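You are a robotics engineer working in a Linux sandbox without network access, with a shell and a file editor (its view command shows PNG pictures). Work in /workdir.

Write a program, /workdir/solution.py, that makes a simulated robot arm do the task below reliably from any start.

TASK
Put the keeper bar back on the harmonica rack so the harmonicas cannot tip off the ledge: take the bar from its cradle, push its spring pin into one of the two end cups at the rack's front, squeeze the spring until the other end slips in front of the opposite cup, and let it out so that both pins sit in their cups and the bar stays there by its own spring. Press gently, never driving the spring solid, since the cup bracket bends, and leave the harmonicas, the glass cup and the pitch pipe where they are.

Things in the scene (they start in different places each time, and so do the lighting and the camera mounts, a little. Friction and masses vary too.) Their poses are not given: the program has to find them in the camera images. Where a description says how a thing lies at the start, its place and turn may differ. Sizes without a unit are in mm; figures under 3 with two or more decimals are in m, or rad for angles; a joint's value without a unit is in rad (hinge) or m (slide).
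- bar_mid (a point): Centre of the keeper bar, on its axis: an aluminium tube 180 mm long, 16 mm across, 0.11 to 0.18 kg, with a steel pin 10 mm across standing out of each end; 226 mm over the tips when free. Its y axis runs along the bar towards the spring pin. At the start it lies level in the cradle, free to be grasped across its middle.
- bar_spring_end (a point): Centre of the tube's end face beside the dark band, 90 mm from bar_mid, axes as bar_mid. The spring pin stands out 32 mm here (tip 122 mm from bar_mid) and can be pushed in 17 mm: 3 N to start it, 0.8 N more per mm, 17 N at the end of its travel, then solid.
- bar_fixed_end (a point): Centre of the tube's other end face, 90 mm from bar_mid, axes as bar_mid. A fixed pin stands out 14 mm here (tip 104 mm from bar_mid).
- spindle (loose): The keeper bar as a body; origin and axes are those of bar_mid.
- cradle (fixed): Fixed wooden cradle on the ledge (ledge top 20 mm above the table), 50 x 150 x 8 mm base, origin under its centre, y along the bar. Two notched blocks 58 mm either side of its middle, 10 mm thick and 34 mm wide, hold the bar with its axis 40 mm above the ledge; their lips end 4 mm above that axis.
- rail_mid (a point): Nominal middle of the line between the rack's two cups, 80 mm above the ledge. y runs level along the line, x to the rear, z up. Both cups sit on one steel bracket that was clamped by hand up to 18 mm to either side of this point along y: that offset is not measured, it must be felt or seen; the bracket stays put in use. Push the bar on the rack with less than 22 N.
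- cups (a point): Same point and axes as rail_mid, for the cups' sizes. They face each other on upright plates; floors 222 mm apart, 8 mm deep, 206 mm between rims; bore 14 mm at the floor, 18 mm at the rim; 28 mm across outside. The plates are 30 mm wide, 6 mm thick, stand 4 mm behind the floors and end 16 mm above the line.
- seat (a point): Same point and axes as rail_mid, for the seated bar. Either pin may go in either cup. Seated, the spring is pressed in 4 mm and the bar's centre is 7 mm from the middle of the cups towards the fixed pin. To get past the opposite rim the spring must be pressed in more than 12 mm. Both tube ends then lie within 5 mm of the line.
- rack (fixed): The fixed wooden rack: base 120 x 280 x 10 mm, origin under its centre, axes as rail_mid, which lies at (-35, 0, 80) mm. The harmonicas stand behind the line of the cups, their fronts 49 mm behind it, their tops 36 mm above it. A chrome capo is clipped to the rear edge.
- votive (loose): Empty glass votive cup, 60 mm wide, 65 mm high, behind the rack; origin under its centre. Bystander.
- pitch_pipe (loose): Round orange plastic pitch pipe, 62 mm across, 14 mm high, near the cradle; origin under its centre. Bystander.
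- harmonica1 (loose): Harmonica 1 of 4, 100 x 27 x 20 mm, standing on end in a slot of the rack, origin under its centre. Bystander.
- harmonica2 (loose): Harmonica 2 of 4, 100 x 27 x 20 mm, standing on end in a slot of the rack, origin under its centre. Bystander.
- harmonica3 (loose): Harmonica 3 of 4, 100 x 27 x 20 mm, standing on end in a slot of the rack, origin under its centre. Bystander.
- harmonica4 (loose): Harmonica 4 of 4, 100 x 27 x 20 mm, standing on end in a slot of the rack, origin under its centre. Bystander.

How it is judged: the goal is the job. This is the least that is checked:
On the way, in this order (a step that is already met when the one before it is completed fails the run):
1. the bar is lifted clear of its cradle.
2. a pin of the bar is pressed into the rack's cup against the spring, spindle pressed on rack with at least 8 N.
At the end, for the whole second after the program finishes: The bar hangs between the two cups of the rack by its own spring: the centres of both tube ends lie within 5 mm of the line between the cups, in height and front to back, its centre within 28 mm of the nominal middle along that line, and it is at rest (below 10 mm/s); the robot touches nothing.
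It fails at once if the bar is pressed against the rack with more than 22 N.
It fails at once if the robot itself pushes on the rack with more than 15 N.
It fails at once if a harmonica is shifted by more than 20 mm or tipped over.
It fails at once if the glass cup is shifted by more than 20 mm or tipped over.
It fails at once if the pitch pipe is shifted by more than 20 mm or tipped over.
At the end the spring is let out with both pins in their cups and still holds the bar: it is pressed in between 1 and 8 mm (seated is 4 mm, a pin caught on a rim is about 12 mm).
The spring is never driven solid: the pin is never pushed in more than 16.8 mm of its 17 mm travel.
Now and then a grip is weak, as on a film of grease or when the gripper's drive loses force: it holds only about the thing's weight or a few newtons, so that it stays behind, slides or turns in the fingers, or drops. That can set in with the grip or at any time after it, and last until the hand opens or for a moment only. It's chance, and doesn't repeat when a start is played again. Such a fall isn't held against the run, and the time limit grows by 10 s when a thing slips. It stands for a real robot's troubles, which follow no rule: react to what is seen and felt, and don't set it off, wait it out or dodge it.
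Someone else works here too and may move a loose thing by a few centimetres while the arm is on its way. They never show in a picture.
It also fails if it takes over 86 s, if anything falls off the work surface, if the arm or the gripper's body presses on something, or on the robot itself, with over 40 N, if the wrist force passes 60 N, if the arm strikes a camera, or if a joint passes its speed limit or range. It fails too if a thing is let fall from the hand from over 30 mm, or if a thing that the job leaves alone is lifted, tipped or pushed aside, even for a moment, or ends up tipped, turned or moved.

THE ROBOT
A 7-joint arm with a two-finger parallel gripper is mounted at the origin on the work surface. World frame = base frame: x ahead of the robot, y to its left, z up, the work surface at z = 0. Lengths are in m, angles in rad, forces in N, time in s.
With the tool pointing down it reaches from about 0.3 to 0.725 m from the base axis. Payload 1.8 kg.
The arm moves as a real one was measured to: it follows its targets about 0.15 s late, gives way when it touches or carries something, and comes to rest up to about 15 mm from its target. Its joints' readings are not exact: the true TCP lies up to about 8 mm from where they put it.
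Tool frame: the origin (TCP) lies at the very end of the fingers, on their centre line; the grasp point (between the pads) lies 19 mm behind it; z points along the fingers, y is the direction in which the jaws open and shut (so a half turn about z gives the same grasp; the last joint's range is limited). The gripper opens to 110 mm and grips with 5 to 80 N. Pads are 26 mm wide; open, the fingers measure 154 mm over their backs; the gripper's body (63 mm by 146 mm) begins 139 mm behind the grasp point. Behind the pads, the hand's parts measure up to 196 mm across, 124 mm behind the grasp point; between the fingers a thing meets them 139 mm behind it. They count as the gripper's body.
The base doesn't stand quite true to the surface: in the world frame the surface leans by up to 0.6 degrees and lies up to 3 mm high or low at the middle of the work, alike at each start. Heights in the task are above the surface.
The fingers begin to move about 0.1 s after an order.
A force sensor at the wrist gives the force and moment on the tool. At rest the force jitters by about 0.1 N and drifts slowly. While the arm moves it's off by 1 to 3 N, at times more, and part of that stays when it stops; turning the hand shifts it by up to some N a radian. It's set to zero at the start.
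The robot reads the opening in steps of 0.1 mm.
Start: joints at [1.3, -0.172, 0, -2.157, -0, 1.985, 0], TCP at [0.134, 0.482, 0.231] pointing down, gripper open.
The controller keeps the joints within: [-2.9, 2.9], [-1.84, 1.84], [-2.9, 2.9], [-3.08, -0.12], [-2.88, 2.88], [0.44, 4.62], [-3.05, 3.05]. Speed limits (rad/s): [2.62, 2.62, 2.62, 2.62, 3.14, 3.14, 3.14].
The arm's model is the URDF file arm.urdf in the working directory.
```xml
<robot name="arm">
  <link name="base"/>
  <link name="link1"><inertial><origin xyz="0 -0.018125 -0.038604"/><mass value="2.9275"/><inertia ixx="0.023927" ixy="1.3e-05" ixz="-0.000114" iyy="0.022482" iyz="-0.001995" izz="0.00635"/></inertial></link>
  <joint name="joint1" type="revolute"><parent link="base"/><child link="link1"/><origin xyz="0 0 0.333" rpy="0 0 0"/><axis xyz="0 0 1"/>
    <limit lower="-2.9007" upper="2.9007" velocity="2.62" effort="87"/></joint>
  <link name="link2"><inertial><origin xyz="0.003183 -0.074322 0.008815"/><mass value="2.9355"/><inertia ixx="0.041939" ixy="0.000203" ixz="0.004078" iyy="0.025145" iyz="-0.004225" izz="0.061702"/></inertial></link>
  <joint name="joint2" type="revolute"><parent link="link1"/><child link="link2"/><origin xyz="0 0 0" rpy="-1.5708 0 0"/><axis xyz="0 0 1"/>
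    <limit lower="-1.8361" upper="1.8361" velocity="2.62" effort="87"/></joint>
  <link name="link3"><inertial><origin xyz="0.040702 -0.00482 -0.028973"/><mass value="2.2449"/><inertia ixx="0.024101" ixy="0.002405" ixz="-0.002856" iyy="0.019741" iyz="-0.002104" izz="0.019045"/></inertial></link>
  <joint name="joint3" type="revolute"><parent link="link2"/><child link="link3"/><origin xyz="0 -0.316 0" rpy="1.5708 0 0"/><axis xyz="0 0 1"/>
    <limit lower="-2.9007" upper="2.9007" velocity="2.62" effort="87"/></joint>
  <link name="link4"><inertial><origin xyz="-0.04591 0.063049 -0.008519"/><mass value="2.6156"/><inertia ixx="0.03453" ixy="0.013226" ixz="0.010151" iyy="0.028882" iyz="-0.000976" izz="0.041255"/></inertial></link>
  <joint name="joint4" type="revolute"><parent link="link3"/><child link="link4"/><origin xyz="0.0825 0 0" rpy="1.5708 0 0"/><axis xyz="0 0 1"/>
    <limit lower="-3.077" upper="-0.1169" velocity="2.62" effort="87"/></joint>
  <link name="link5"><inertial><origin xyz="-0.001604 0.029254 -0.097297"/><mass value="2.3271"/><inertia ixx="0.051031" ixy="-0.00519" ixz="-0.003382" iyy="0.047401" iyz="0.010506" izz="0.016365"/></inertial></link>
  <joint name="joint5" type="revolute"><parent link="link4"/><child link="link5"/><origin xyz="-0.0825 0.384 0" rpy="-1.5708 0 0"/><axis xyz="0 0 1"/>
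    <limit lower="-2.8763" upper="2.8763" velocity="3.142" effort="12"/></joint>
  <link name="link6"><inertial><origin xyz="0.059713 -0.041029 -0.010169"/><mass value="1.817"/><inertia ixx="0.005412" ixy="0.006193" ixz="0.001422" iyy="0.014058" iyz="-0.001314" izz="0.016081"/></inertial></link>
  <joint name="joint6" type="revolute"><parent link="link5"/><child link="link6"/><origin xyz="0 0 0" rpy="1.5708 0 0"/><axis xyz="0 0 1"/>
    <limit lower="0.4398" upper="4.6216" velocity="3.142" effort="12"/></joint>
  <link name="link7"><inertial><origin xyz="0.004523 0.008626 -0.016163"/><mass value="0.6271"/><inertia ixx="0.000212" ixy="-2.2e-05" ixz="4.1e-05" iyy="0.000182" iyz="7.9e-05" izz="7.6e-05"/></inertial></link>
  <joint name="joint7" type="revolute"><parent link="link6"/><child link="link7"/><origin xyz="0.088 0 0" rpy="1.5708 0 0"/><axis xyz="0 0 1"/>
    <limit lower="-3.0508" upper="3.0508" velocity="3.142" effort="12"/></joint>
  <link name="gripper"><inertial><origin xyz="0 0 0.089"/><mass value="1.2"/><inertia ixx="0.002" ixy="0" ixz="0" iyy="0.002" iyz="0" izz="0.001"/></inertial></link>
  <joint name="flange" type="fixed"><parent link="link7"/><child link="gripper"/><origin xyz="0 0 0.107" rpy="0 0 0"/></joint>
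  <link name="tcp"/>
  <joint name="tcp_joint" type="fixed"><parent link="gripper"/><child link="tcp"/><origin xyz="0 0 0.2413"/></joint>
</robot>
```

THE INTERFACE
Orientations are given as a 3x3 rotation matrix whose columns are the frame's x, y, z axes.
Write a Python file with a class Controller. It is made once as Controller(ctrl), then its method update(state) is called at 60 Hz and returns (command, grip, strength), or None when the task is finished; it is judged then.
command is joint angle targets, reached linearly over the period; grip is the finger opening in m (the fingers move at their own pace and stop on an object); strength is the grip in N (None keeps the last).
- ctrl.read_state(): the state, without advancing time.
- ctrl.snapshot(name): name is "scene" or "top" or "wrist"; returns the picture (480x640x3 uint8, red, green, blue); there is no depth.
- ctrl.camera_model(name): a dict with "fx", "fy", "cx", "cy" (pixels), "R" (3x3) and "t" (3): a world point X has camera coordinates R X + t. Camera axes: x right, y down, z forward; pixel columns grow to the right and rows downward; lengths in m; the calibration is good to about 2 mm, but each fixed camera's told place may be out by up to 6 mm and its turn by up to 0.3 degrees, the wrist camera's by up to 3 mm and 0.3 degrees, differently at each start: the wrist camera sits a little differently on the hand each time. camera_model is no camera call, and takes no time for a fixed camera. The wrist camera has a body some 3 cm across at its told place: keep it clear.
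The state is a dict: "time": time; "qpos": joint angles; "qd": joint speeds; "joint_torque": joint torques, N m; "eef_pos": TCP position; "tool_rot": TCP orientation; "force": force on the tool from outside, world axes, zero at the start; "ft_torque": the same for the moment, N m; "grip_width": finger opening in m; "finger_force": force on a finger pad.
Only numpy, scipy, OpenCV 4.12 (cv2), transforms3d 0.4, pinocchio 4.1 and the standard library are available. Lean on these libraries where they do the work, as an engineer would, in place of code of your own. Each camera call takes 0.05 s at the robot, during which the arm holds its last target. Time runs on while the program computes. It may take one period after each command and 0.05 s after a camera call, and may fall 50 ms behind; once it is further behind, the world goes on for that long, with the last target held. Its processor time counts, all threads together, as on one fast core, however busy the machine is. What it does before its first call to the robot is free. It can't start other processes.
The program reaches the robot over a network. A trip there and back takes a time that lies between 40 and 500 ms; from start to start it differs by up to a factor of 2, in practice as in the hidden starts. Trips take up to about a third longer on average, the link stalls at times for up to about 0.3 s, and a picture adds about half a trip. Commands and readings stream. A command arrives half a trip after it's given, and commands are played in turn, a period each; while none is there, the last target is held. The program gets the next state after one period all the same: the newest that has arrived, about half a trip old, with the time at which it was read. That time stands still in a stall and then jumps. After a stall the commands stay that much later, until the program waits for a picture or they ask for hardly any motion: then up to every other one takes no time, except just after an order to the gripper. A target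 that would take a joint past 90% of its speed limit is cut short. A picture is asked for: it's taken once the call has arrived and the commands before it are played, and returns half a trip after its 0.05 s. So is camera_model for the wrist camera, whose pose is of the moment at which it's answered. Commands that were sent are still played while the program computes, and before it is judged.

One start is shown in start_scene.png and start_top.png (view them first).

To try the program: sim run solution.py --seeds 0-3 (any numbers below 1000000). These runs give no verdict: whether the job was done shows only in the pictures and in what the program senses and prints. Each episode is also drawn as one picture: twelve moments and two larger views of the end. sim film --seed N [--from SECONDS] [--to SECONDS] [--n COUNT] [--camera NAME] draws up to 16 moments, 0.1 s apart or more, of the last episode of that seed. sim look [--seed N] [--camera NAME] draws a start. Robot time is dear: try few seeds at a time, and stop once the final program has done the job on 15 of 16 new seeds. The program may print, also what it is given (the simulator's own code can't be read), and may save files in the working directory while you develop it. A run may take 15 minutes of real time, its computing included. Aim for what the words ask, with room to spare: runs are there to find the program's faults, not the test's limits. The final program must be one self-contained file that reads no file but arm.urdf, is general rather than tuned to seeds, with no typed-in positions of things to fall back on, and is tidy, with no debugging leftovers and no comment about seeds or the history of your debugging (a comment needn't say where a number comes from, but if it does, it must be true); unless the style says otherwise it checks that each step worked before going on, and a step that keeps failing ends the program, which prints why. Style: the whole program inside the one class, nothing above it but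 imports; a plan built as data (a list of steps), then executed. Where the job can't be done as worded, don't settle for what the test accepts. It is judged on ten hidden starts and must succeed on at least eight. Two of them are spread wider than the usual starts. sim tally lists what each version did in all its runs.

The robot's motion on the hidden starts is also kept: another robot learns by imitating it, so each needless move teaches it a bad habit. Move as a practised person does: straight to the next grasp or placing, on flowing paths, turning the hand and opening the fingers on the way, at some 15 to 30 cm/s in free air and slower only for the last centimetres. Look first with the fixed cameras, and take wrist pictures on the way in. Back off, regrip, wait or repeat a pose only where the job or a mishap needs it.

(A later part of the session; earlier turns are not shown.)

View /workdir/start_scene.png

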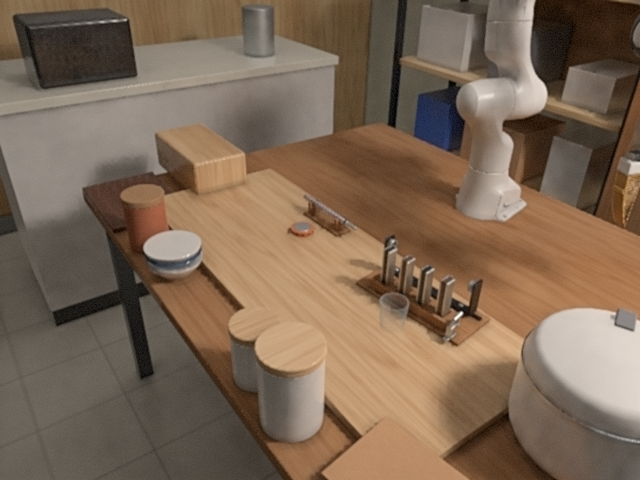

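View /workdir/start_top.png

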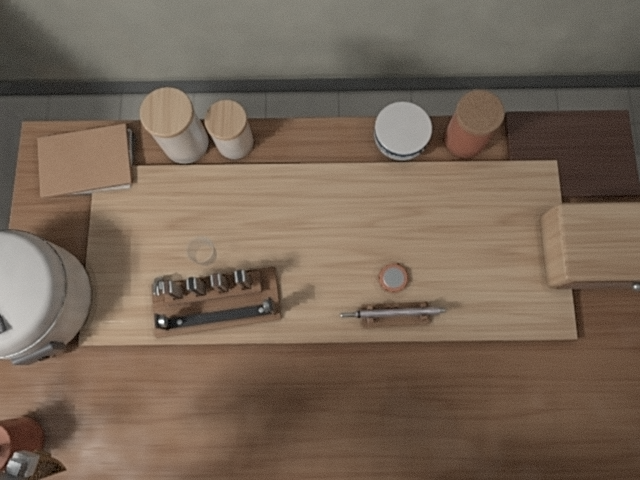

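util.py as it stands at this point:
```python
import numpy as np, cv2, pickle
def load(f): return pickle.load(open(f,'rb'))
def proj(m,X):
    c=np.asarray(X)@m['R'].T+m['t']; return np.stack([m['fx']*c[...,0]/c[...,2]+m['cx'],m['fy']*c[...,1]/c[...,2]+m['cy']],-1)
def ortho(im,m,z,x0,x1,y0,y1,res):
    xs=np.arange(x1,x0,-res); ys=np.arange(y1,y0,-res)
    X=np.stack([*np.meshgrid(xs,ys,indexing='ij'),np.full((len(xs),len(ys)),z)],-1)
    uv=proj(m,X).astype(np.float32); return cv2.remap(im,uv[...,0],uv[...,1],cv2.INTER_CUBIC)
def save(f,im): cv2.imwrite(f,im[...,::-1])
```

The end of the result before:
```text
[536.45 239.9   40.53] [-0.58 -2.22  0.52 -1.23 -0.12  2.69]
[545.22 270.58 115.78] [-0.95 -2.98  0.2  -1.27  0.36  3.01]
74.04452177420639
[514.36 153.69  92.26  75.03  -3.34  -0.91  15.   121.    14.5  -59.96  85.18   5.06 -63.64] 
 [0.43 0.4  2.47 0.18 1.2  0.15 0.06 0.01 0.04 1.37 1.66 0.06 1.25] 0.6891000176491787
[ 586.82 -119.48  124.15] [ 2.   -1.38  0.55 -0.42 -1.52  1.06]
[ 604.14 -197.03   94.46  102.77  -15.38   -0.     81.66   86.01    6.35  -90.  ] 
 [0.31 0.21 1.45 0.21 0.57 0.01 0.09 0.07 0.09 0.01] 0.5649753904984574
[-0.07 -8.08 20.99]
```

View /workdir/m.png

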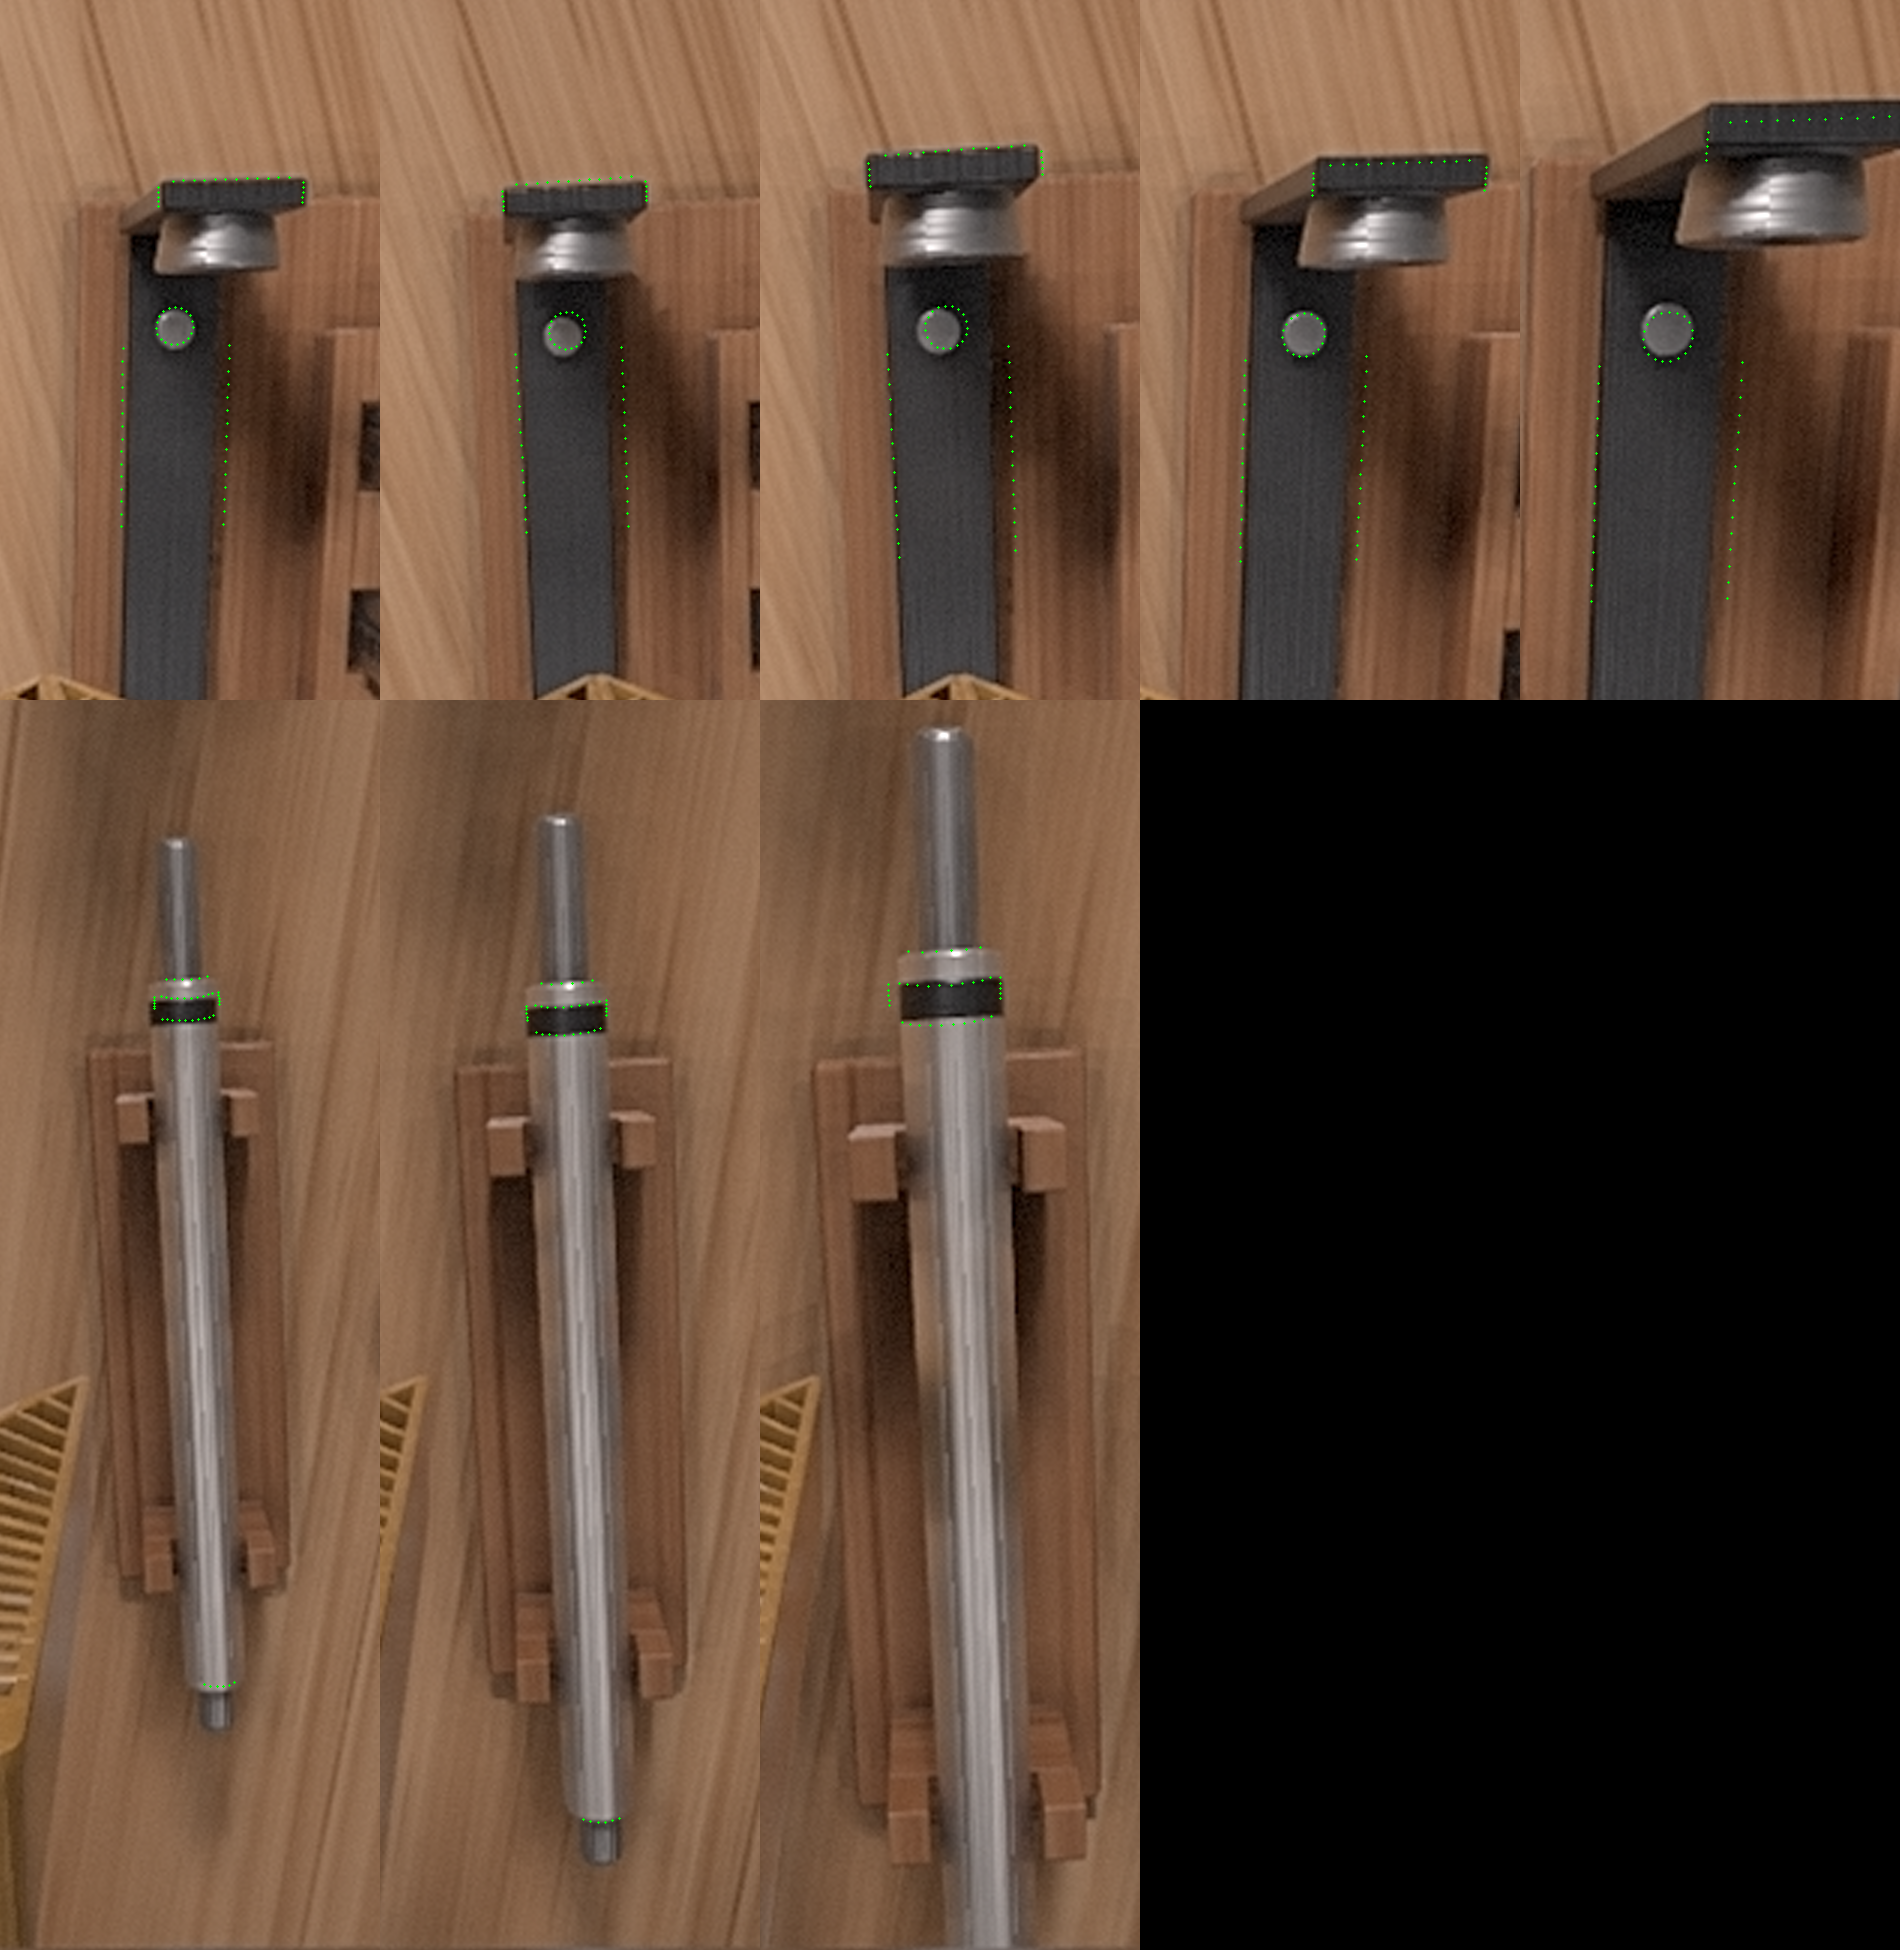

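```bash
cd /workdir; cat > sfm.py <<'E'
from util import *
from scipy.optimize import least_squares
from scipy.spatial.transform import Rotation as Rot
np.set_printoptions(precision=2,suppress=True,linewidth=200)
d=load('data/p1.pk');P={p['tag']:p for p in d['pics']}
for t,p in P.items():
    m=p['m'];s=p['st'];print(t,1e3*s['tool_rot'].T@(-m['R'].T@m['t']-s['eef_pos']),Rot.from_matrix(s['tool_rot'].T@m['R'].T).as_rotvec()*1e3,s['eef_pos']*1e3)
sift=cv2.SIFT_create(contrastThreshold=0.008,edgeThreshold=12)
def feats(t):
    g=cv2.cvtColor(P[t]['im'],cv2.COLOR_RGB2GRAY); M=np.full(g.shape,255,np.uint8); M[440:]=0
    cv2.fillPoly(M,[np.array([[290,250],[430,250],[640,330],[640,480],[30,480],[100,340]])],0)
    return sift.detectAndCompute(g,M)
for tags in(['bar10','bar5','bar0','lift'],['rack8f','rack8','rack3','rack3f','rack0f']):
    F=[feats(t) for t in tags]; tr={}
    for j in range(len(tags)):
        if j==1: continue
        for a,b in cv2.BFMatcher().knnMatch(F[1][1],F[j][1],k=2):
            if a.distance<.7*b.distance: tr.setdefault(a.queryIdx,{1:F[1][0][a.queryIdx].pt})[j]=F[j][0][a.trainIdx].pt
    tr=[x for x in tr.values() if len(x)>=3]; print(len(tr))
    def cams(x,mode):
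        o=[]
        for j,t in enumerate(tags):
            m=dict(P[t]['m']); C=-m['R'].T@m['t']; R=Rot.from_rotvec(x[:3]/1e3).as_matrix()@m['R']
            C=C+x[4+6*j:7+6*j]/1e3; R=R@Rot.from_rotvec(x[7+6*j:10+6*j]/1e3).as_matrix().T
            fx=m['fx']*(1+x[3]/1e3); o.append(np.array([[fx,0,m['cx']],[0,fx,m['cy']],[0,0,1]])@np.c_[R,-R@C])
        return o
    def res(x):
        C=cams(x,0); r=[]
        for k in tr:
            A=np.vstack([np.array([u[0]*C[j][2]-C[j][0],u[1]*C[j][2]-C[j][1]]) for j,u in k.items()]); X=np.r_[np.linalg.lstsq(A[:,:3],-A[:,3],rcond=None)[0],1]
            for j,u in k.items(): y=C[j]@X; r+=list(y[:2]/y[2]-u)
        return np.array(r)
    n=len(tags)
    for name,sd in(('none',np.full(4+6*n,.001)),('mount',np.r_[20,20,20,10,np.full(6*n,.001)]),('free',np.r_[4,4,4,2,np.tile([2,2,2,3,3,3],n)])):
        r=least_squares(lambda x:np.r_[res(x*sd)/.3,x],np.zeros(len(sd)),loss='cauchy',max_nfev=25); x=r.x*sd
        print(name,np.median(abs(res(x))),x[:4]); 
    print(x[4:].reshape(-1,6))
E
python sfm.py
```

```text
top [-405.66  342.31 -978.85] [  49.35  315.69 2879.68] [133.77 481.86 229.83]
bar10 [  69.67  -17.48 -222.93] [-167.7 -167.6 1563.7] [ 609.37 -191.09  156.39]
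bar5 [  69.67  -17.48 -222.93] [-167.7  -167.6  1563.71] [ 603.63 -189.71  105.04]
bar0 [  69.67  -17.48 -222.93] [-167.7  -167.6  1563.71] [ 607.42 -190.     44.68]
held [  69.67  -17.48 -222.93] [-167.71 -167.6  1563.71] [ 605.32 -190.59   44.73]
lift [  69.67  -17.48 -222.93] [-167.7  -167.6  1563.71] [ 610.32 -191.57  177.32]
rack8f [  69.67  -17.48 -222.93] [-167.7  -167.6  1563.71] [477.22 185.37 177.69]
rack8 [  69.67  -17.48 -222.93] [-167.7  -167.6  1563.71] [513.58 173.91 176.83]
rack3 [  69.67  -17.48 -222.93] [-167.7  -167.6  1563.71] [513.42 173.94 130.57]
rack3f [  69.67  -17.47 -222.93] [-167.71 -167.55 1563.71] [466.37 189.97 133.31]
rack0f [  69.67  -17.48 -222.93] [-167.7  -167.6  1563.71] [464.95 189.63  85.2 ]
54
none 0.7429941761467944 [-0. -0. -0. -0.]
mount 0.34558586878326025 [-22.79   0.21 -15.28  -0.92]
free 0.2874727642602153 [-0.67 -0.21  0.18  0.05]
[[  0.74   1.26   0.35  -1.05   1.08   0.31]
 [  0.05  -0.67   0.22   1.65  -0.39  -2.68]
 [ -0.26  -1.76  -0.09   0.92  -0.22   1.03]
 [ -8.61   5.01  -0.5  -10.19 -22.5    0.31]]
99
none 0.7456932475020324 [-0.  0. -0. -0.]
mount 0.4303695845825075 [-22.84  16.18 -16.25  -3.55]
free 0.3998129245783737 [-0.32  0.2  -0.1  -0.01]
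[[-0.33  0.4   0.42  0.44  0.51 -0.78]
 [ 0.22  1.32 -0.44 -0.87  0.79  1.05]
 [ 0.11 -0.27 -0.04  1.33 -0.48 -0.28]
 [-0.44 -0.39 -0.02 -1.99 -0.46 -0.5 ]
 [ 0.44 -5.31  0.07  9.95 -0.29  0.48]]
```

```bash
cd /workdir; for s in 0 1 2 3 4 5 6 7; do sim look --seed $s --camera wrist; done | tail -8 | awk '{print $2}' > w.txt; python -c "
import cv2,numpy as np
F=open('w.txt').read().split(); I=[cv2.imread(f) for f in F]
G=[cv2.cvtColor(i,cv2.COLOR_BGR2GRAY).astype(np.float32) for i in I]
G=[g-cv2.GaussianBlur(g,(0,0),4) for g in G]
def sh(g,x,y,r=22,s=22):
    t=G[0][y-r:y+r,x-r:x+r]; gg=np.pad(g,s); R=cv2.matchTemplate(gg[y-r:y+r+2*s,x-r:x+r+2*s],t,cv2.TM_CCOEFF_NORMED); R=cv2.resize(R,None,fx=5,fy=5,interpolation=cv2.INTER_CUBIC); i=np.unravel_index(R.argmax(),R.shape); return '(%5.1f %5.1f %.1f)'%((i[1]-2)/5-s,(i[0]-2)/5-s,R.max())
for g in G: print('fingers',sh(g,235,280),sh(g,485,280),sh(g,160,370),'scene',sh(g,605,70),sh(g,360,55),sh(g,30,25))
cv2.imwrite('m.png',cv2.resize(np.vstack([np.hstack(I[:4]),np.hstack(I[4:])]),None,fx=.6,fy=.6))"
```

View /workdir/m.png

```text
fingers (  0.0   0.0 1.0) (  0.0   0.0 1.0) (  0.0   0.0 1.0) scene (  0.0   0.0 1.0) (  0.0   0.0 1.0) (  0.0   0.0 1.0)
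fingers ( -3.6  -1.0 0.5) ( -5.0  -0.6 0.7) (-10.8  -2.8 0.6) scene ( -0.4  -0.6 0.7) ( -3.6   0.2 0.6) (  2.0  -4.6 0.3)
fingers (  1.2  -0.4 0.9) ( -0.4   1.4 0.8) ( -0.6  -1.8 0.8) scene (  2.0   1.4 0.7) (  1.2   0.8 0.7) ( -8.6   4.0 0.8)
fingers ( -1.2  -3.4 0.8) ( -0.6  -3.0 0.8) ( -4.8  -5.6 0.8) scene (  0.6  -1.6 0.8) ( -0.6  -2.6 0.6) (  1.6  -2.8 0.9)
fingers (  0.6  -6.8 0.7) ( -3.0  -6.6 0.8) ( -1.0 -13.6 0.7) scene ( -1.2  -2.4 0.7) ( -0.8  -2.6 0.6) (  4.8  -1.6 0.8)
fingers (  3.6 -10.2 0.4) (  0.4  -8.2 0.7) ( -0.2 -17.0 0.5) scene (  1.2  -3.2 0.7) (  2.2  -5.2 0.5) ( -9.6  -0.6 0.7)
fingers ( -1.2  -2.4 0.8) (  0.2  -0.8 0.5) ( -4.2  -1.8 0.4) scene (  1.4  -1.6 0.7) (  1.6  -2.2 0.5) ( -2.4  -0.6 0.7)
fingers ( -3.2  -3.0 0.9) ( -2.6  -2.8 0.9) ( -8.0  -5.6 0.9) scene (  0.2  -1.6 0.8) ( -1.6  -1.4 0.8) ( 14.2  -4.4 0.7)
```

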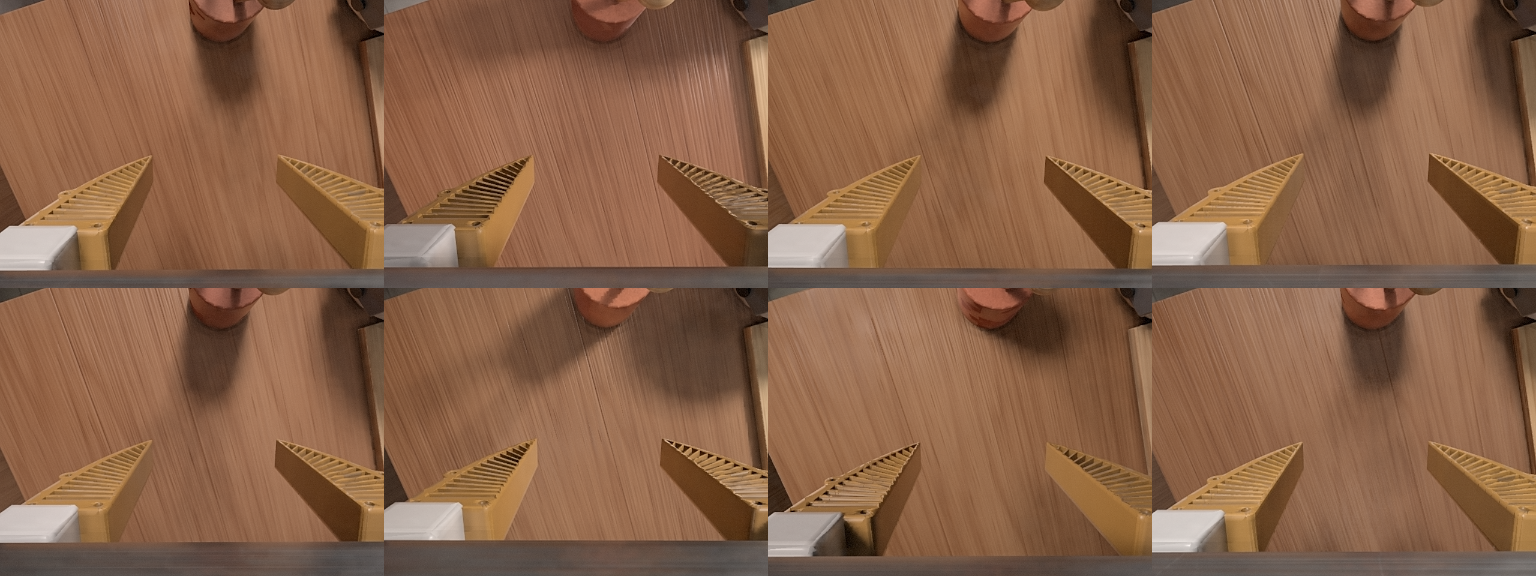

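```bash
cd /workdir; cat > probe2.py <<'E'
import numpy as np, pickle, time, os, cv2, pinocchio as pin
from scipy.spatial.transform import Rotation as Rot
from scipy.signal import fftconvolve
E
sed -n '/^def proj/,/^def ortho/p' util.py | head -2 >> probe2.py; sed -n '3,/^if __name/p' coarse.py | head -n -1 >> probe2.py; cat >> probe2.py <<'E'
class Controller:
    KQ=np.array([40,30,50,25,35,25,10.]);DQ=np.array([4,6,5,5,3,2,1.]);KX=np.array([750]*3+[15.]*3);DX=np.array([37]*3+[2.]*3)
    FR=np.array([.75,1.1,.75,.95,.75,.87,.5])*.9; B=np.array([-.25,-.1,0,-.1,0,-.05,.09]); EPS=np.array([.5,.5,1,.7,1.5,1.2,2])*1e-3
    def __init__(s, ctrl):
        s.m=pin.buildModelFromUrdf('arm.urdf'); s.m.gravity.setZero(); s.m.armature[:]=[.15,.3,.15,.1,.07,.07,.045]; s.d=s.m.createData(); s.f=s.m.getFrameId('tcp')
        s.c=ctrl; s.st=ctrl.read_state(); s.q=s.st['qpos'].copy(); s.q[2]=0; s.g=0.11; s.log=[]; s.pics=[]; s.tag=''
        s.hist=[s.q.copy()]*30; s.slide=np.zeros(7)
        p,R=s.fk(s.q); s.pose=np.r_[p,Rot.from_matrix(R*[1,-1,-1]).as_euler('ZYX')]
        s.gen=s.run()
    def fk(s,q):
        pin.framesForwardKinematics(s.m,s.d,q); T=s.d.oMf[s.f]; return T.translation.copy(),T.rotation.copy()
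    def jac(s,q): return pin.computeFrameJacobian(s.m,s.d,q,s.f,pin.LOCAL_WORLD_ALIGNED)
    def ik(s,x):
        q=s.q.copy(); R=pin.rpy.rpyToMatrix(x[5],x[4],x[3])*[1,-1,-1]
        for i in range(2):
            a,B=s.fk(q); e=np.r_[x[:3]-a,pin.log3(R@B.T)]; k=[0,1,3,4,5,6]
            q[k]+=np.linalg.solve(s.jac(q)[:,k],e)
        return q
    def move(s,legs,wait=.35,blend=.5):
        P=[s.pose]
        for x,v in legs:
            d=x-P[-1]; n=int(60*max(np.linalg.norm(d[:3])/v,np.linalg.norm(d[3:])/(4*v)))+1; P+=list(np.linspace(P[-1],x,n+1)[1:])
        w=np.hanning(int(blend*60)); w/=w.sum()
        for x in fftconvolve(np.pad(P,((len(w),len(w)),(0,0)),mode='edge'),w[:,None],'valid',axes=0):
            s.pose=x; s.q=s.ik(x); yield
        for i in range(int(wait*60)): yield
    def pic(s,tag,n='wrist'):
        im=s.c.snapshot(n); st=s.c.read_state(); s.pics.append(dict(tag=tag,im=im,st=st,m=s.c.camera_model(n),i=len(s.log))); return s.pics[-1]
    def run(s):
        P=s.pic('top','top'); r,b=detect(P['im'],P['m']); print(r,b); s.r,s.b=r,b
        for k,(c,a,views) in enumerate([(b[1],b[2],[(0,0,.26,0,0,0),(0,0,.14,0,0,0),(-.05,0,.17,-.7,0,0),(.03,-.03,.17,.6,0,0),(-.05,-.1,.2,0,-.25,0),(-.05,-.2,.2,-.3,0,.2)]),
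            (r[1],r[2],[(0,.05,.28,0,0,0),(0,0,.17,0,0,0),(-.06,0,.17,0,0,0),(-.06,0,.17,-.6,0,0),(.04,0,.2,-1.3,0,0),(-.08,0,.2,-1.8,.25,0),(0,0,.18,-np.pi,0,0),(-.05,0,.18,-np.pi,0,0),(-.05,0,.26,-2.6,0,-.25)])]):
            for v in views:
                x=np.r_[c[0],c[1],0,a+np.pi/2,0,0]+v
                yield from s.move([(x,.3)]); s.pic(f'{k}_{len(s.pics)}')
        x=np.r_[c[0],c[1],.2,a-np.pi/2,0,0]; yield from s.move([(x,.3)])
        s.tag='slow'
        for d in ([0,.02,0,0,0,0],[.014,0,0,.14,0,0],[0,-.01,0,0,0,0],[0,0,.003,0,.02,0]):
            x=x+d; yield from s.move([(x,.025)],blend=.3)
    def update(s,st):
        s.st=st
        try: next(s.gen)
        except StopIteration:
            pickle.dump(dict(log=s.log,pics=s.pics,r=s.r,b=s.b),open('/workdir/data/p2.pk','wb')); return None
        h=s.hist=s.hist[1:]+[s.q]; q=s.q; qd=(h[-1]-h[-2])*60; qdd=(h[-1]-2*h[-2]+h[-3])*3600
        J=s.jac(q).copy(); K=np.diag(s.KQ)+J.T*s.KX@J; D=np.diag(s.DQ)+J.T*s.DX@J
        e=h[-14]-st['qpos']
        s.slide+=.35*(np.clip((qd*.5+e)/s.EPS,-1,1)-s.slide)
        cmd=q+np.linalg.solve(K,pin.rnea(s.m,s.d,q,qd,qdd)+D@qd+s.FR*s.slide+s.B+J[2]*2.5)
        s.log.append(dict(st,cmd=cmd,q=q,cp=s.pose[:3],dp=s.fk(h[-14])[0],e=e,tag=s.tag))
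        return cmd,s.g,50
E
sim run probe2.py --seeds 1; python -c "
from util import *
np.set_printoptions(precision=1,suppress=True,linewidth=200)
d=load('data/p2.pk');I=[p['im'] for p in d['pics'][1:]]
save('m.png',cv2.resize(np.vstack([np.hstack(I[i:i+5]) for i in(0,5,10)]),None,fx=.6,fy=.6,interpolation=cv2.INTER_AREA))
for p in d['pics'][1:]: l=d['log'][p['i']-1]; print(p['tag'],l['e']*1e3,(l['eef_pos']-l['cp'])*1e3,(p['st']['eef_pos']-l['cp'])*1e3,l['force'])
for l in d['log'][:200:10]+[l for l in d['log'] if l['tag']][::8]: print('%.2f'%l['time'],l['cp']*1e3,(l['eef_pos']-l['dp'])*1e3,l['e']*1e3,l['force'])
"
```

View /workdir/m.png

```text
seed 1: ran (37.71 s, 0.57 s of it while the program computed)
  peaks (forces smoothed over 0.04 s; joint_speed as a share of its limit): {'wrist_N': 2.99, 'joint_speed': 0.43}
  printed:
    (np.float32(0.68734497), array([ 0.523, -0.148,  0.033]), np.float64(0.24434609527920614)) (np.float32(0.61007345), array([0.598, 0.311, 0.06 ]), np.float64(0.10471975511965978))
seed 1 drawn, picture: /workdir/pics/film_6_1.png
1 run
0_1 [ 2.3 -3.5  0.1 -5.9  3.5 -6.5 -0.7] [ 4.8 -0.6  1.1] [ 5.6 -2.1  1.1] [ 1.   0.5 -0.6]
0_2 [-1.6  4.1 -0.4  5.6 -3.1  8.  -0.1] [-5.  -0.1 -0.5] [-5.3  1.4 -1. ] [ 0.6  0.6 -0.2]
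0_3 [-2.8 -3.9 -0.5 -5.5 -1.7 -7.  -2.3] [2.4 4.3 0.8] [3.1 3.1 1.1] [-0.8 -0.2 -0.1]
0_4 [-0.5 -2.5 -0.5 -3.  -1.7 -2.6 -1. ] [ 1.1  1.7 -0.1] [1.2 1.5 0. ] [1.  1.9 0.1]
0_5 [ 1.8  2.1  0.3  3.2  5.   7.2 -4. ] [-3.  -2.8 -1.2] [-2.4 -4.  -2.6] [ 1.   0.1 -0.3]
0_6 [-1.  -3.8 -1.3 -9.  -1.8 -4.2 -3.4] [4.4 2.5 1.7] [2.9 0.5 1.1] [0.4 0.  0.1]
1_7 [-0.6  1.6 -3.8  2.5 -1.2 11.5 -3. ] [-4.3  3.5 -1.4] [-4.   0.1 -1.8] [ 1.1  1.1 -0.2]
1_8 [ 0.3  3.4 -0.8  3.9 -1.2 12.1 -1.7] [-5.2  2.  -1. ] [-4.1  1.1 -1.7] [ 0.6  0.8 -0.1]
1_9 [-2.2 -1.3  0.2  0.8 -1.2 -5.8 -2.9] [ 1.8  0.7 -0.4] [ 2.9 -0.1 -1.2] [1.1 1.2 0.2]
1_10 [-1.2 -4.6 -0.4 -3.8 -1.2 -0.3 -1.3] [ 1.5  0.6 -0.5] [-0.4  0.9  1. ] [-0.1 -0.3 -0. ]
1_11 [-1.2 -2.3 -0.4 -2.7 -1.2 -5.6 -1.6] [3.1 0.5 0.4] [ 3.  -0.4  1.6] [-2.1 -0.3 -0.2]
1_12 [ -0.8   2.3  -4.7   1.3  -4.3 -14.3  -0.9] [5.8 2.6 0.5] [ 3.9  0.5 -0.4] [-2.4  0.2  0.3]
1_13 [-1.3 -0.4 -0.3 -0.8 -3.4 11.3 -0.5] [-3.   2.6 -0.8] [-1.5  2.2 -0.4] [-3.5  3.   0. ]
1_14 [ -1.9  -0.1  -0.3   1.7  -1.3 -10.6  -2.9] [3.2 0.5 0.2] [ 4.4 -0.9 -0.8] [-3.3  2.9  0.1]
1_15 [ 2.8  0.6  1.6 -4.1 -9.  -8.9  3.7] [4.5 0.2 1.8] [3.7 4.7 0.7] [-3.7  1.4  0.6]
0.00 [133.8 481.9 229.8] [-0.  0. -0.] [ 0.  0. -0.  0.  0.  0.  0.] [0. 0. 0.]
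0.87 [135.6 481.2 229.9] [-0. -0. -0.] [ 0.  0. -0.  0. -0.  0. -0.] [ 0. -0.  0.]
1.03 [157.3 473.2 231.4] [-0.2  0.1 -0. ] [-0.4 -0.1 -0.  -0.1 -0.  -0.1 -1.1] [-0.7  0.   0.1]
1.20 [201.1 457.1 234.2] [-0.1  1.5  1.1] [-0.1  0.4  0.5 -1.5 -2.7 -2.  -5.3] [-2.5  1.  -0.6]
1.37 [247.5 440.  237.2] [1.5 2.3 1.5] [ 0.8  2.5  3.6  1.1 -5.6 -8.2 -2.1] [1.9 0.7 0.6]
1.53 [293.9 422.9 240.2] [-6.1  5.5 -0.4] [-15.5  -0.3   3.2   2.1  -5.8  -8.7 -15.2] [-1.1  0.7  0.1]
1.70 [340.4 405.8 243.3] [-7.7  8.1 -1.9] [-19.8  -7.9   2.   -3.5  -5.9  -5.7 -19.4] [-1.   0.1 -0.6]
1.87 [386.8 388.7 246.3] [-5.   6.8 -2.4] [-14.  -10.3   2.   -6.1  -6.   -2.1 -14.8] [0.2 0.5 2.2]
2.03 [433.2 371.7 249.3] [-5.   6.1 -2.4] [-13.   -8.8   1.8  -5.1  -6.    0.7 -14.1] [ 0.2  0.9 -0.1]
2.20 [479.6 354.6 252.3] [-5.5  5.8 -2.6] [-12.4  -6.9   1.4  -3.1  -5.9   2.2 -14. ] [ 1.1  1.3 -1.1]
2.37 [526.  337.5 255.3] [-5.5  5.  -3. ] [-10.6  -5.4   1.1  -1.   -5.8   3.2 -12.9] [1.  0.9 0.3]
2.52 [570.7 321.1 258.2] [-8.1  5.2 -3.6] [-12.2   1.    0.7   8.4  -5.6   2.1 -17.2] [0.1 1.5 0.8]
2.70 [595.3 312.  259.8] [-6.3  3.4 -3.8] [ -7.   -1.1   0.2   5.6  -5.4   4.8 -10.7] [ 1.  -0.5  0.6]
2.87 [598. 311. 260.] [-1.3  3.4 -2.5] [-5.9 -5.3  0.2 -2.   0.5 -0.5 -6.4] [ 3.1  0.2 -0.4]
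3.03 [598. 311. 260.] [1.5 5.8 0.9] [-9.3 -3.6  0.1 -5.6  5.4 -6.8 -7.7] [0.8 1.2 0.6]
3.20 [598. 311. 260.] [4.1 0.9 1.1] [-0.8 -3.5  0.1 -5.9  4.8 -6.5 -2.8] [ 1.3  0.9 -0.4]
3.76 [598.  311.  259.6] [ 4.7 -0.4  1.1] [ 5.9 -3.5 -0.6 -5.9 -3.2 -6.5  4.7] [ 0.8  0.5 -0.3]
3.92 [598.  311.  245.1] [4.4 0.2 1.1] [ 4.9 -3.5 -0.7 -6.  -3.2 -6.5  4.7] [ 0.8 -0.2 -0.5]
4.09 [598.  311.  202.5] [-1.6  4.6  2.9] [ -5.   -2.8  -0.7 -11.5  -3.2   8.6  -0.9] [0.3 1.2 1.9]
4.26 [598.  311.  158.1] [-4.9  4.3  4.6] [-7.4  2.3 -0.3 -9.6 -3.1 17.7 -3. ] [ 0.8 -0.1  1.3]
30.71 [ 523. -148.  200.] [-4.6 -3.1 -0.8] [ 2.   3.8  1.7  5.2  8.4  5.  -3. ] [-3.8  3.   0.1]
30.84 [ 523.  -147.7  200. ] [-3.8 -3.6 -1.2] [ 2.8  0.6  1.5  2.3  8.1  5.  -2. ] [-3.5  3.   0. ]
30.98 [ 523.  -145.3  200. ] [-3.4 -3.5 -1.3] [ 2.8 -0.7  1.   1.   8.1  5.  -2. ] [-3.4  2.9 -0.1]
31.11 [ 523. -142.  200.] [-3.  -3.4 -1.2] [ 3.9 -1.4 -0.5  0.   8.1  5.2 -0.4] [-3.6  2.4 -0.6]
31.24 [ 523.  -138.6  200. ] [-2.4 -2.2 -0.1] [ 4.   0.8 -3.   0.3  8.1  4.8  0.3] [-3.5  3.2  0.3]
31.38 [ 523.  -135.3  200. ] [-3.3 -2.1  0.7] [ 4.4  5.4 -3.1  4.   8.1  4.4  0.3] [-3.6  3.   0.5]
31.51 [ 523. -132.  200.] [-4.  -3.2  0.8] [ 6.7  7.5 -3.1  6.3  8.1  3.4  2. ] [-3.8  2.8  0.2]
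31.64 [ 523.  -128.9  200. ] [-4.  -3.7  0.6] [ 7.5  7.2 -3.1  6.6  8.1  2.6  2.6] [-3.5  2.7 -0. ]
31.77 [ 523. -128.  200.] [-3.7 -3.5  0.4] [ 7.1  6.4 -3.1  6.1  8.1  2.4  2.3] [-3.5  2.7 -0. ]
31.91 [ 523. -128.  200.] [-3.6 -3.1  0.3] [ 6.4  5.9 -3.1  5.7  7.8  2.6  1.5] [-3.2  3.4 -0.1]
32.03 [ 523. -128.  200.] [-3.6 -3.3 -0.4] [ 6.5  4.2 -2.5  5.3  7.1  2.7  1.7] [-3.8  2.7  0. ]
32.17 [ 523. -128.  200.] [-3.2 -3.2 -1.3] [ 6.   0.8 -2.4  3.3  7.1  2.7  1.7] [-3.6  2.8 -0.2]
32.31 [ 523.1 -128.   200. ] [-2.7 -3.1 -1.4] [ 5.7 -0.7 -2.4  1.8  7.1  2.7  1.7] [-3.6  2.9  0.1]
32.44 [ 523.9 -128.   200. ] [-2.5 -3.2 -1.3] [ 5.7 -0.7 -2.4  1.4  7.1  2.7  1.7] [-3.7  2.8  0. ]
32.58 [ 525.2 -128.   200. ] [-2.7 -3.4 -1.2] [ 5.8 -0.1 -2.   2.1  7.1  2.5 -0.7] [-3.7  3.  -0. ]
32.71 [ 526.5 -128.   200. ] [-2.6 -4.4 -0.9] [ 6.3  0.2 -0.8  1.9  7.1  1.9 -2. ] [-4.   2.7  0.1]
32.84 [ 527.9 -128.   200. ] [-1.2 -5.1 -0.5] [ 6.7 -2.  -0.7 -1.5  7.1  1.2 -1.2] [-3.7  2.9  0.3]
32.98 [ 529.2 -128.   200. ] [-0.2 -5.3 -0.4] [ 6.6 -4.1 -0.7 -4.   7.1  0.4 -1.2] [-4.   3.   0.3]
33.10 [ 530.5 -128.   200. ] [ 0.8 -5.3 -0.2] [ 6.3 -5.4 -0.7 -5.8  7.1 -0.3 -2.2] [-4.   2.7 -0. ]
33.24 [ 531.8 -128.   200. ] [ 1.4 -5.4 -0.2] [ 6.1 -6.5 -0.7 -7.   7.1 -1.1 -1.5] [-3.7  2.6  0.4]
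33.38 [ 533.1 -128.   200. ] [ 1.6 -5.5 -0.2] [ 6.2 -6.5 -0.7 -6.7  7.1 -1.9 -1.4] [-4.   2.6 -0.3]
33.51 [ 534.4 -128.   200. ] [ 1.7 -5.5 -0.2] [ 6.2 -6.2 -0.7 -6.3  7.1 -2.7 -1.4] [-4.   2.6  0.2]
33.64 [ 535.8 -128.   200. ] [ 1.8 -5.5 -0.2] [ 6.2 -6.  -0.7 -6.   7.1 -3.5 -1.4] [-3.7  2.7  0.4]
33.77 [ 536.8 -128.   200. ] [ 2.  -5.6 -0.2] [ 6.1 -5.9 -0.7 -5.7  7.1 -4.3 -1.4] [-3.7  2.8 -0.2]
33.91 [ 537. -128.  200.] [ 2.1 -5.6 -0.3] [ 6.1 -5.8 -0.7 -5.4  7.1 -5.  -1.8] [-4.   2.5  0.1]
34.03 [ 537. -128.  200.] [ 2.3 -5.6 -0.2] [ 6.1 -5.9 -0.7 -5.6  7.1 -5.3 -0.5] [-3.2  2.4 -0.3]
34.17 [ 537. -128.  200.] [ 2.4 -5.6  0.5] [ 6.1 -4.5 -0.7 -5.4  7.1 -5.3 -0.1] [-3.8  2.5 -0.2]
34.31 [ 537. -128.  200.] [ 2.2 -5.5  1.6] [ 5.9 -1.3 -0.7 -3.8  7.1 -5.3 -0.1] [-3.9  2.4  0.1]
34.44 [ 537.  -128.4  200. ] [ 1.8 -4.9  1.8] [ 5.   0.6 -0.7 -2.1  7.1 -5.3 -0.1] [-3.8  2.6  0.1]
34.58 [ 537.  -131.1  200. ] [ 1.6 -4.7  1.6] [ 4.7  0.8 -0.7 -1.5  7.1 -5.3 -0.1] [-3.8  2.5  0.2]
34.71 [ 537.  -134.5  200. ] [ 1.4 -4.   1.3] [ 2.9  1.1  0.8 -0.4  5.6 -5.5 -1.6] [-4.   2.8  0.2]
34.84 [ 537.  -137.4  200. ] [ 1.3 -4.8  0.1] [ 4.9 -1.9  1.5 -1.3  3.  -6.   1. ] [-4.   2.  -0.1]
34.98 [ 537. -138.  200.] [ 2.1 -5.3 -0.5] [ 5.3 -5.6  1.5 -4.2  2.9 -6.5  1.5] [-3.7  2.3  0.2]
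35.11 [ 537. -138.  200.] [ 2.8 -4.6 -0.5] [ 3.8 -6.8  1.5 -5.9  2.9 -6.3  0.6] [-3.7  2.3  0.1]
35.24 [ 537. -138.  200.] [ 3.2 -3.6 -0. ] [ 3.5 -6.  -0.1 -5.9  2.9 -6.3  0.4] [-3.8  2.6 -0.2]
35.38 [ 537. -138.  200.] [ 3.3 -2.8  1.3] [ 3.5 -2.6 -1.6 -4.6  2.9 -6.3  0.4] [-3.6  2.9  0.1]
35.51 [ 537.  -138.   200.2] [ 2.7 -2.6  1.8] [ 3.5  0.3 -1.6 -2.2  2.9 -6.3  0.4] [-3.9  2.3  0.2]
35.64 [ 537.  -138.   201.6] [ 2.2 -2.9  1.7] [ 3.5  0.9 -1.  -1.3  2.9 -6.3  0.4] [-3.7  2.6  0.1]
35.77 [ 537.  -138.   202.9] [ 1.7 -4.2  1. ] [ 2.   2.1  2.   2.2  5.1 -9.9 -2. ] [-3.9  3.2 -0. ]
35.91 [ 537. -138.  203.] [ 1.3 -6.5 -0.3] [ 3.9 -1.7  4.7  0.2  4.  -9.2  1.6] [-4.   2.2  0.5]
36.04 [ 537. -138.  203.] [ 2.5 -7.2 -0.5] [ 4.8 -6.8  4.  -5.6  4.8 -7.7  2.9] [-3.7  2.2  0.1]
36.17 [ 537. -138.  203.] [ 3.1 -4.5 -0.6] [ 4.7 -7.1 -0.8 -5.8  4.9 -7.2  2.9] [-3.9  2.5 -0.1]
```

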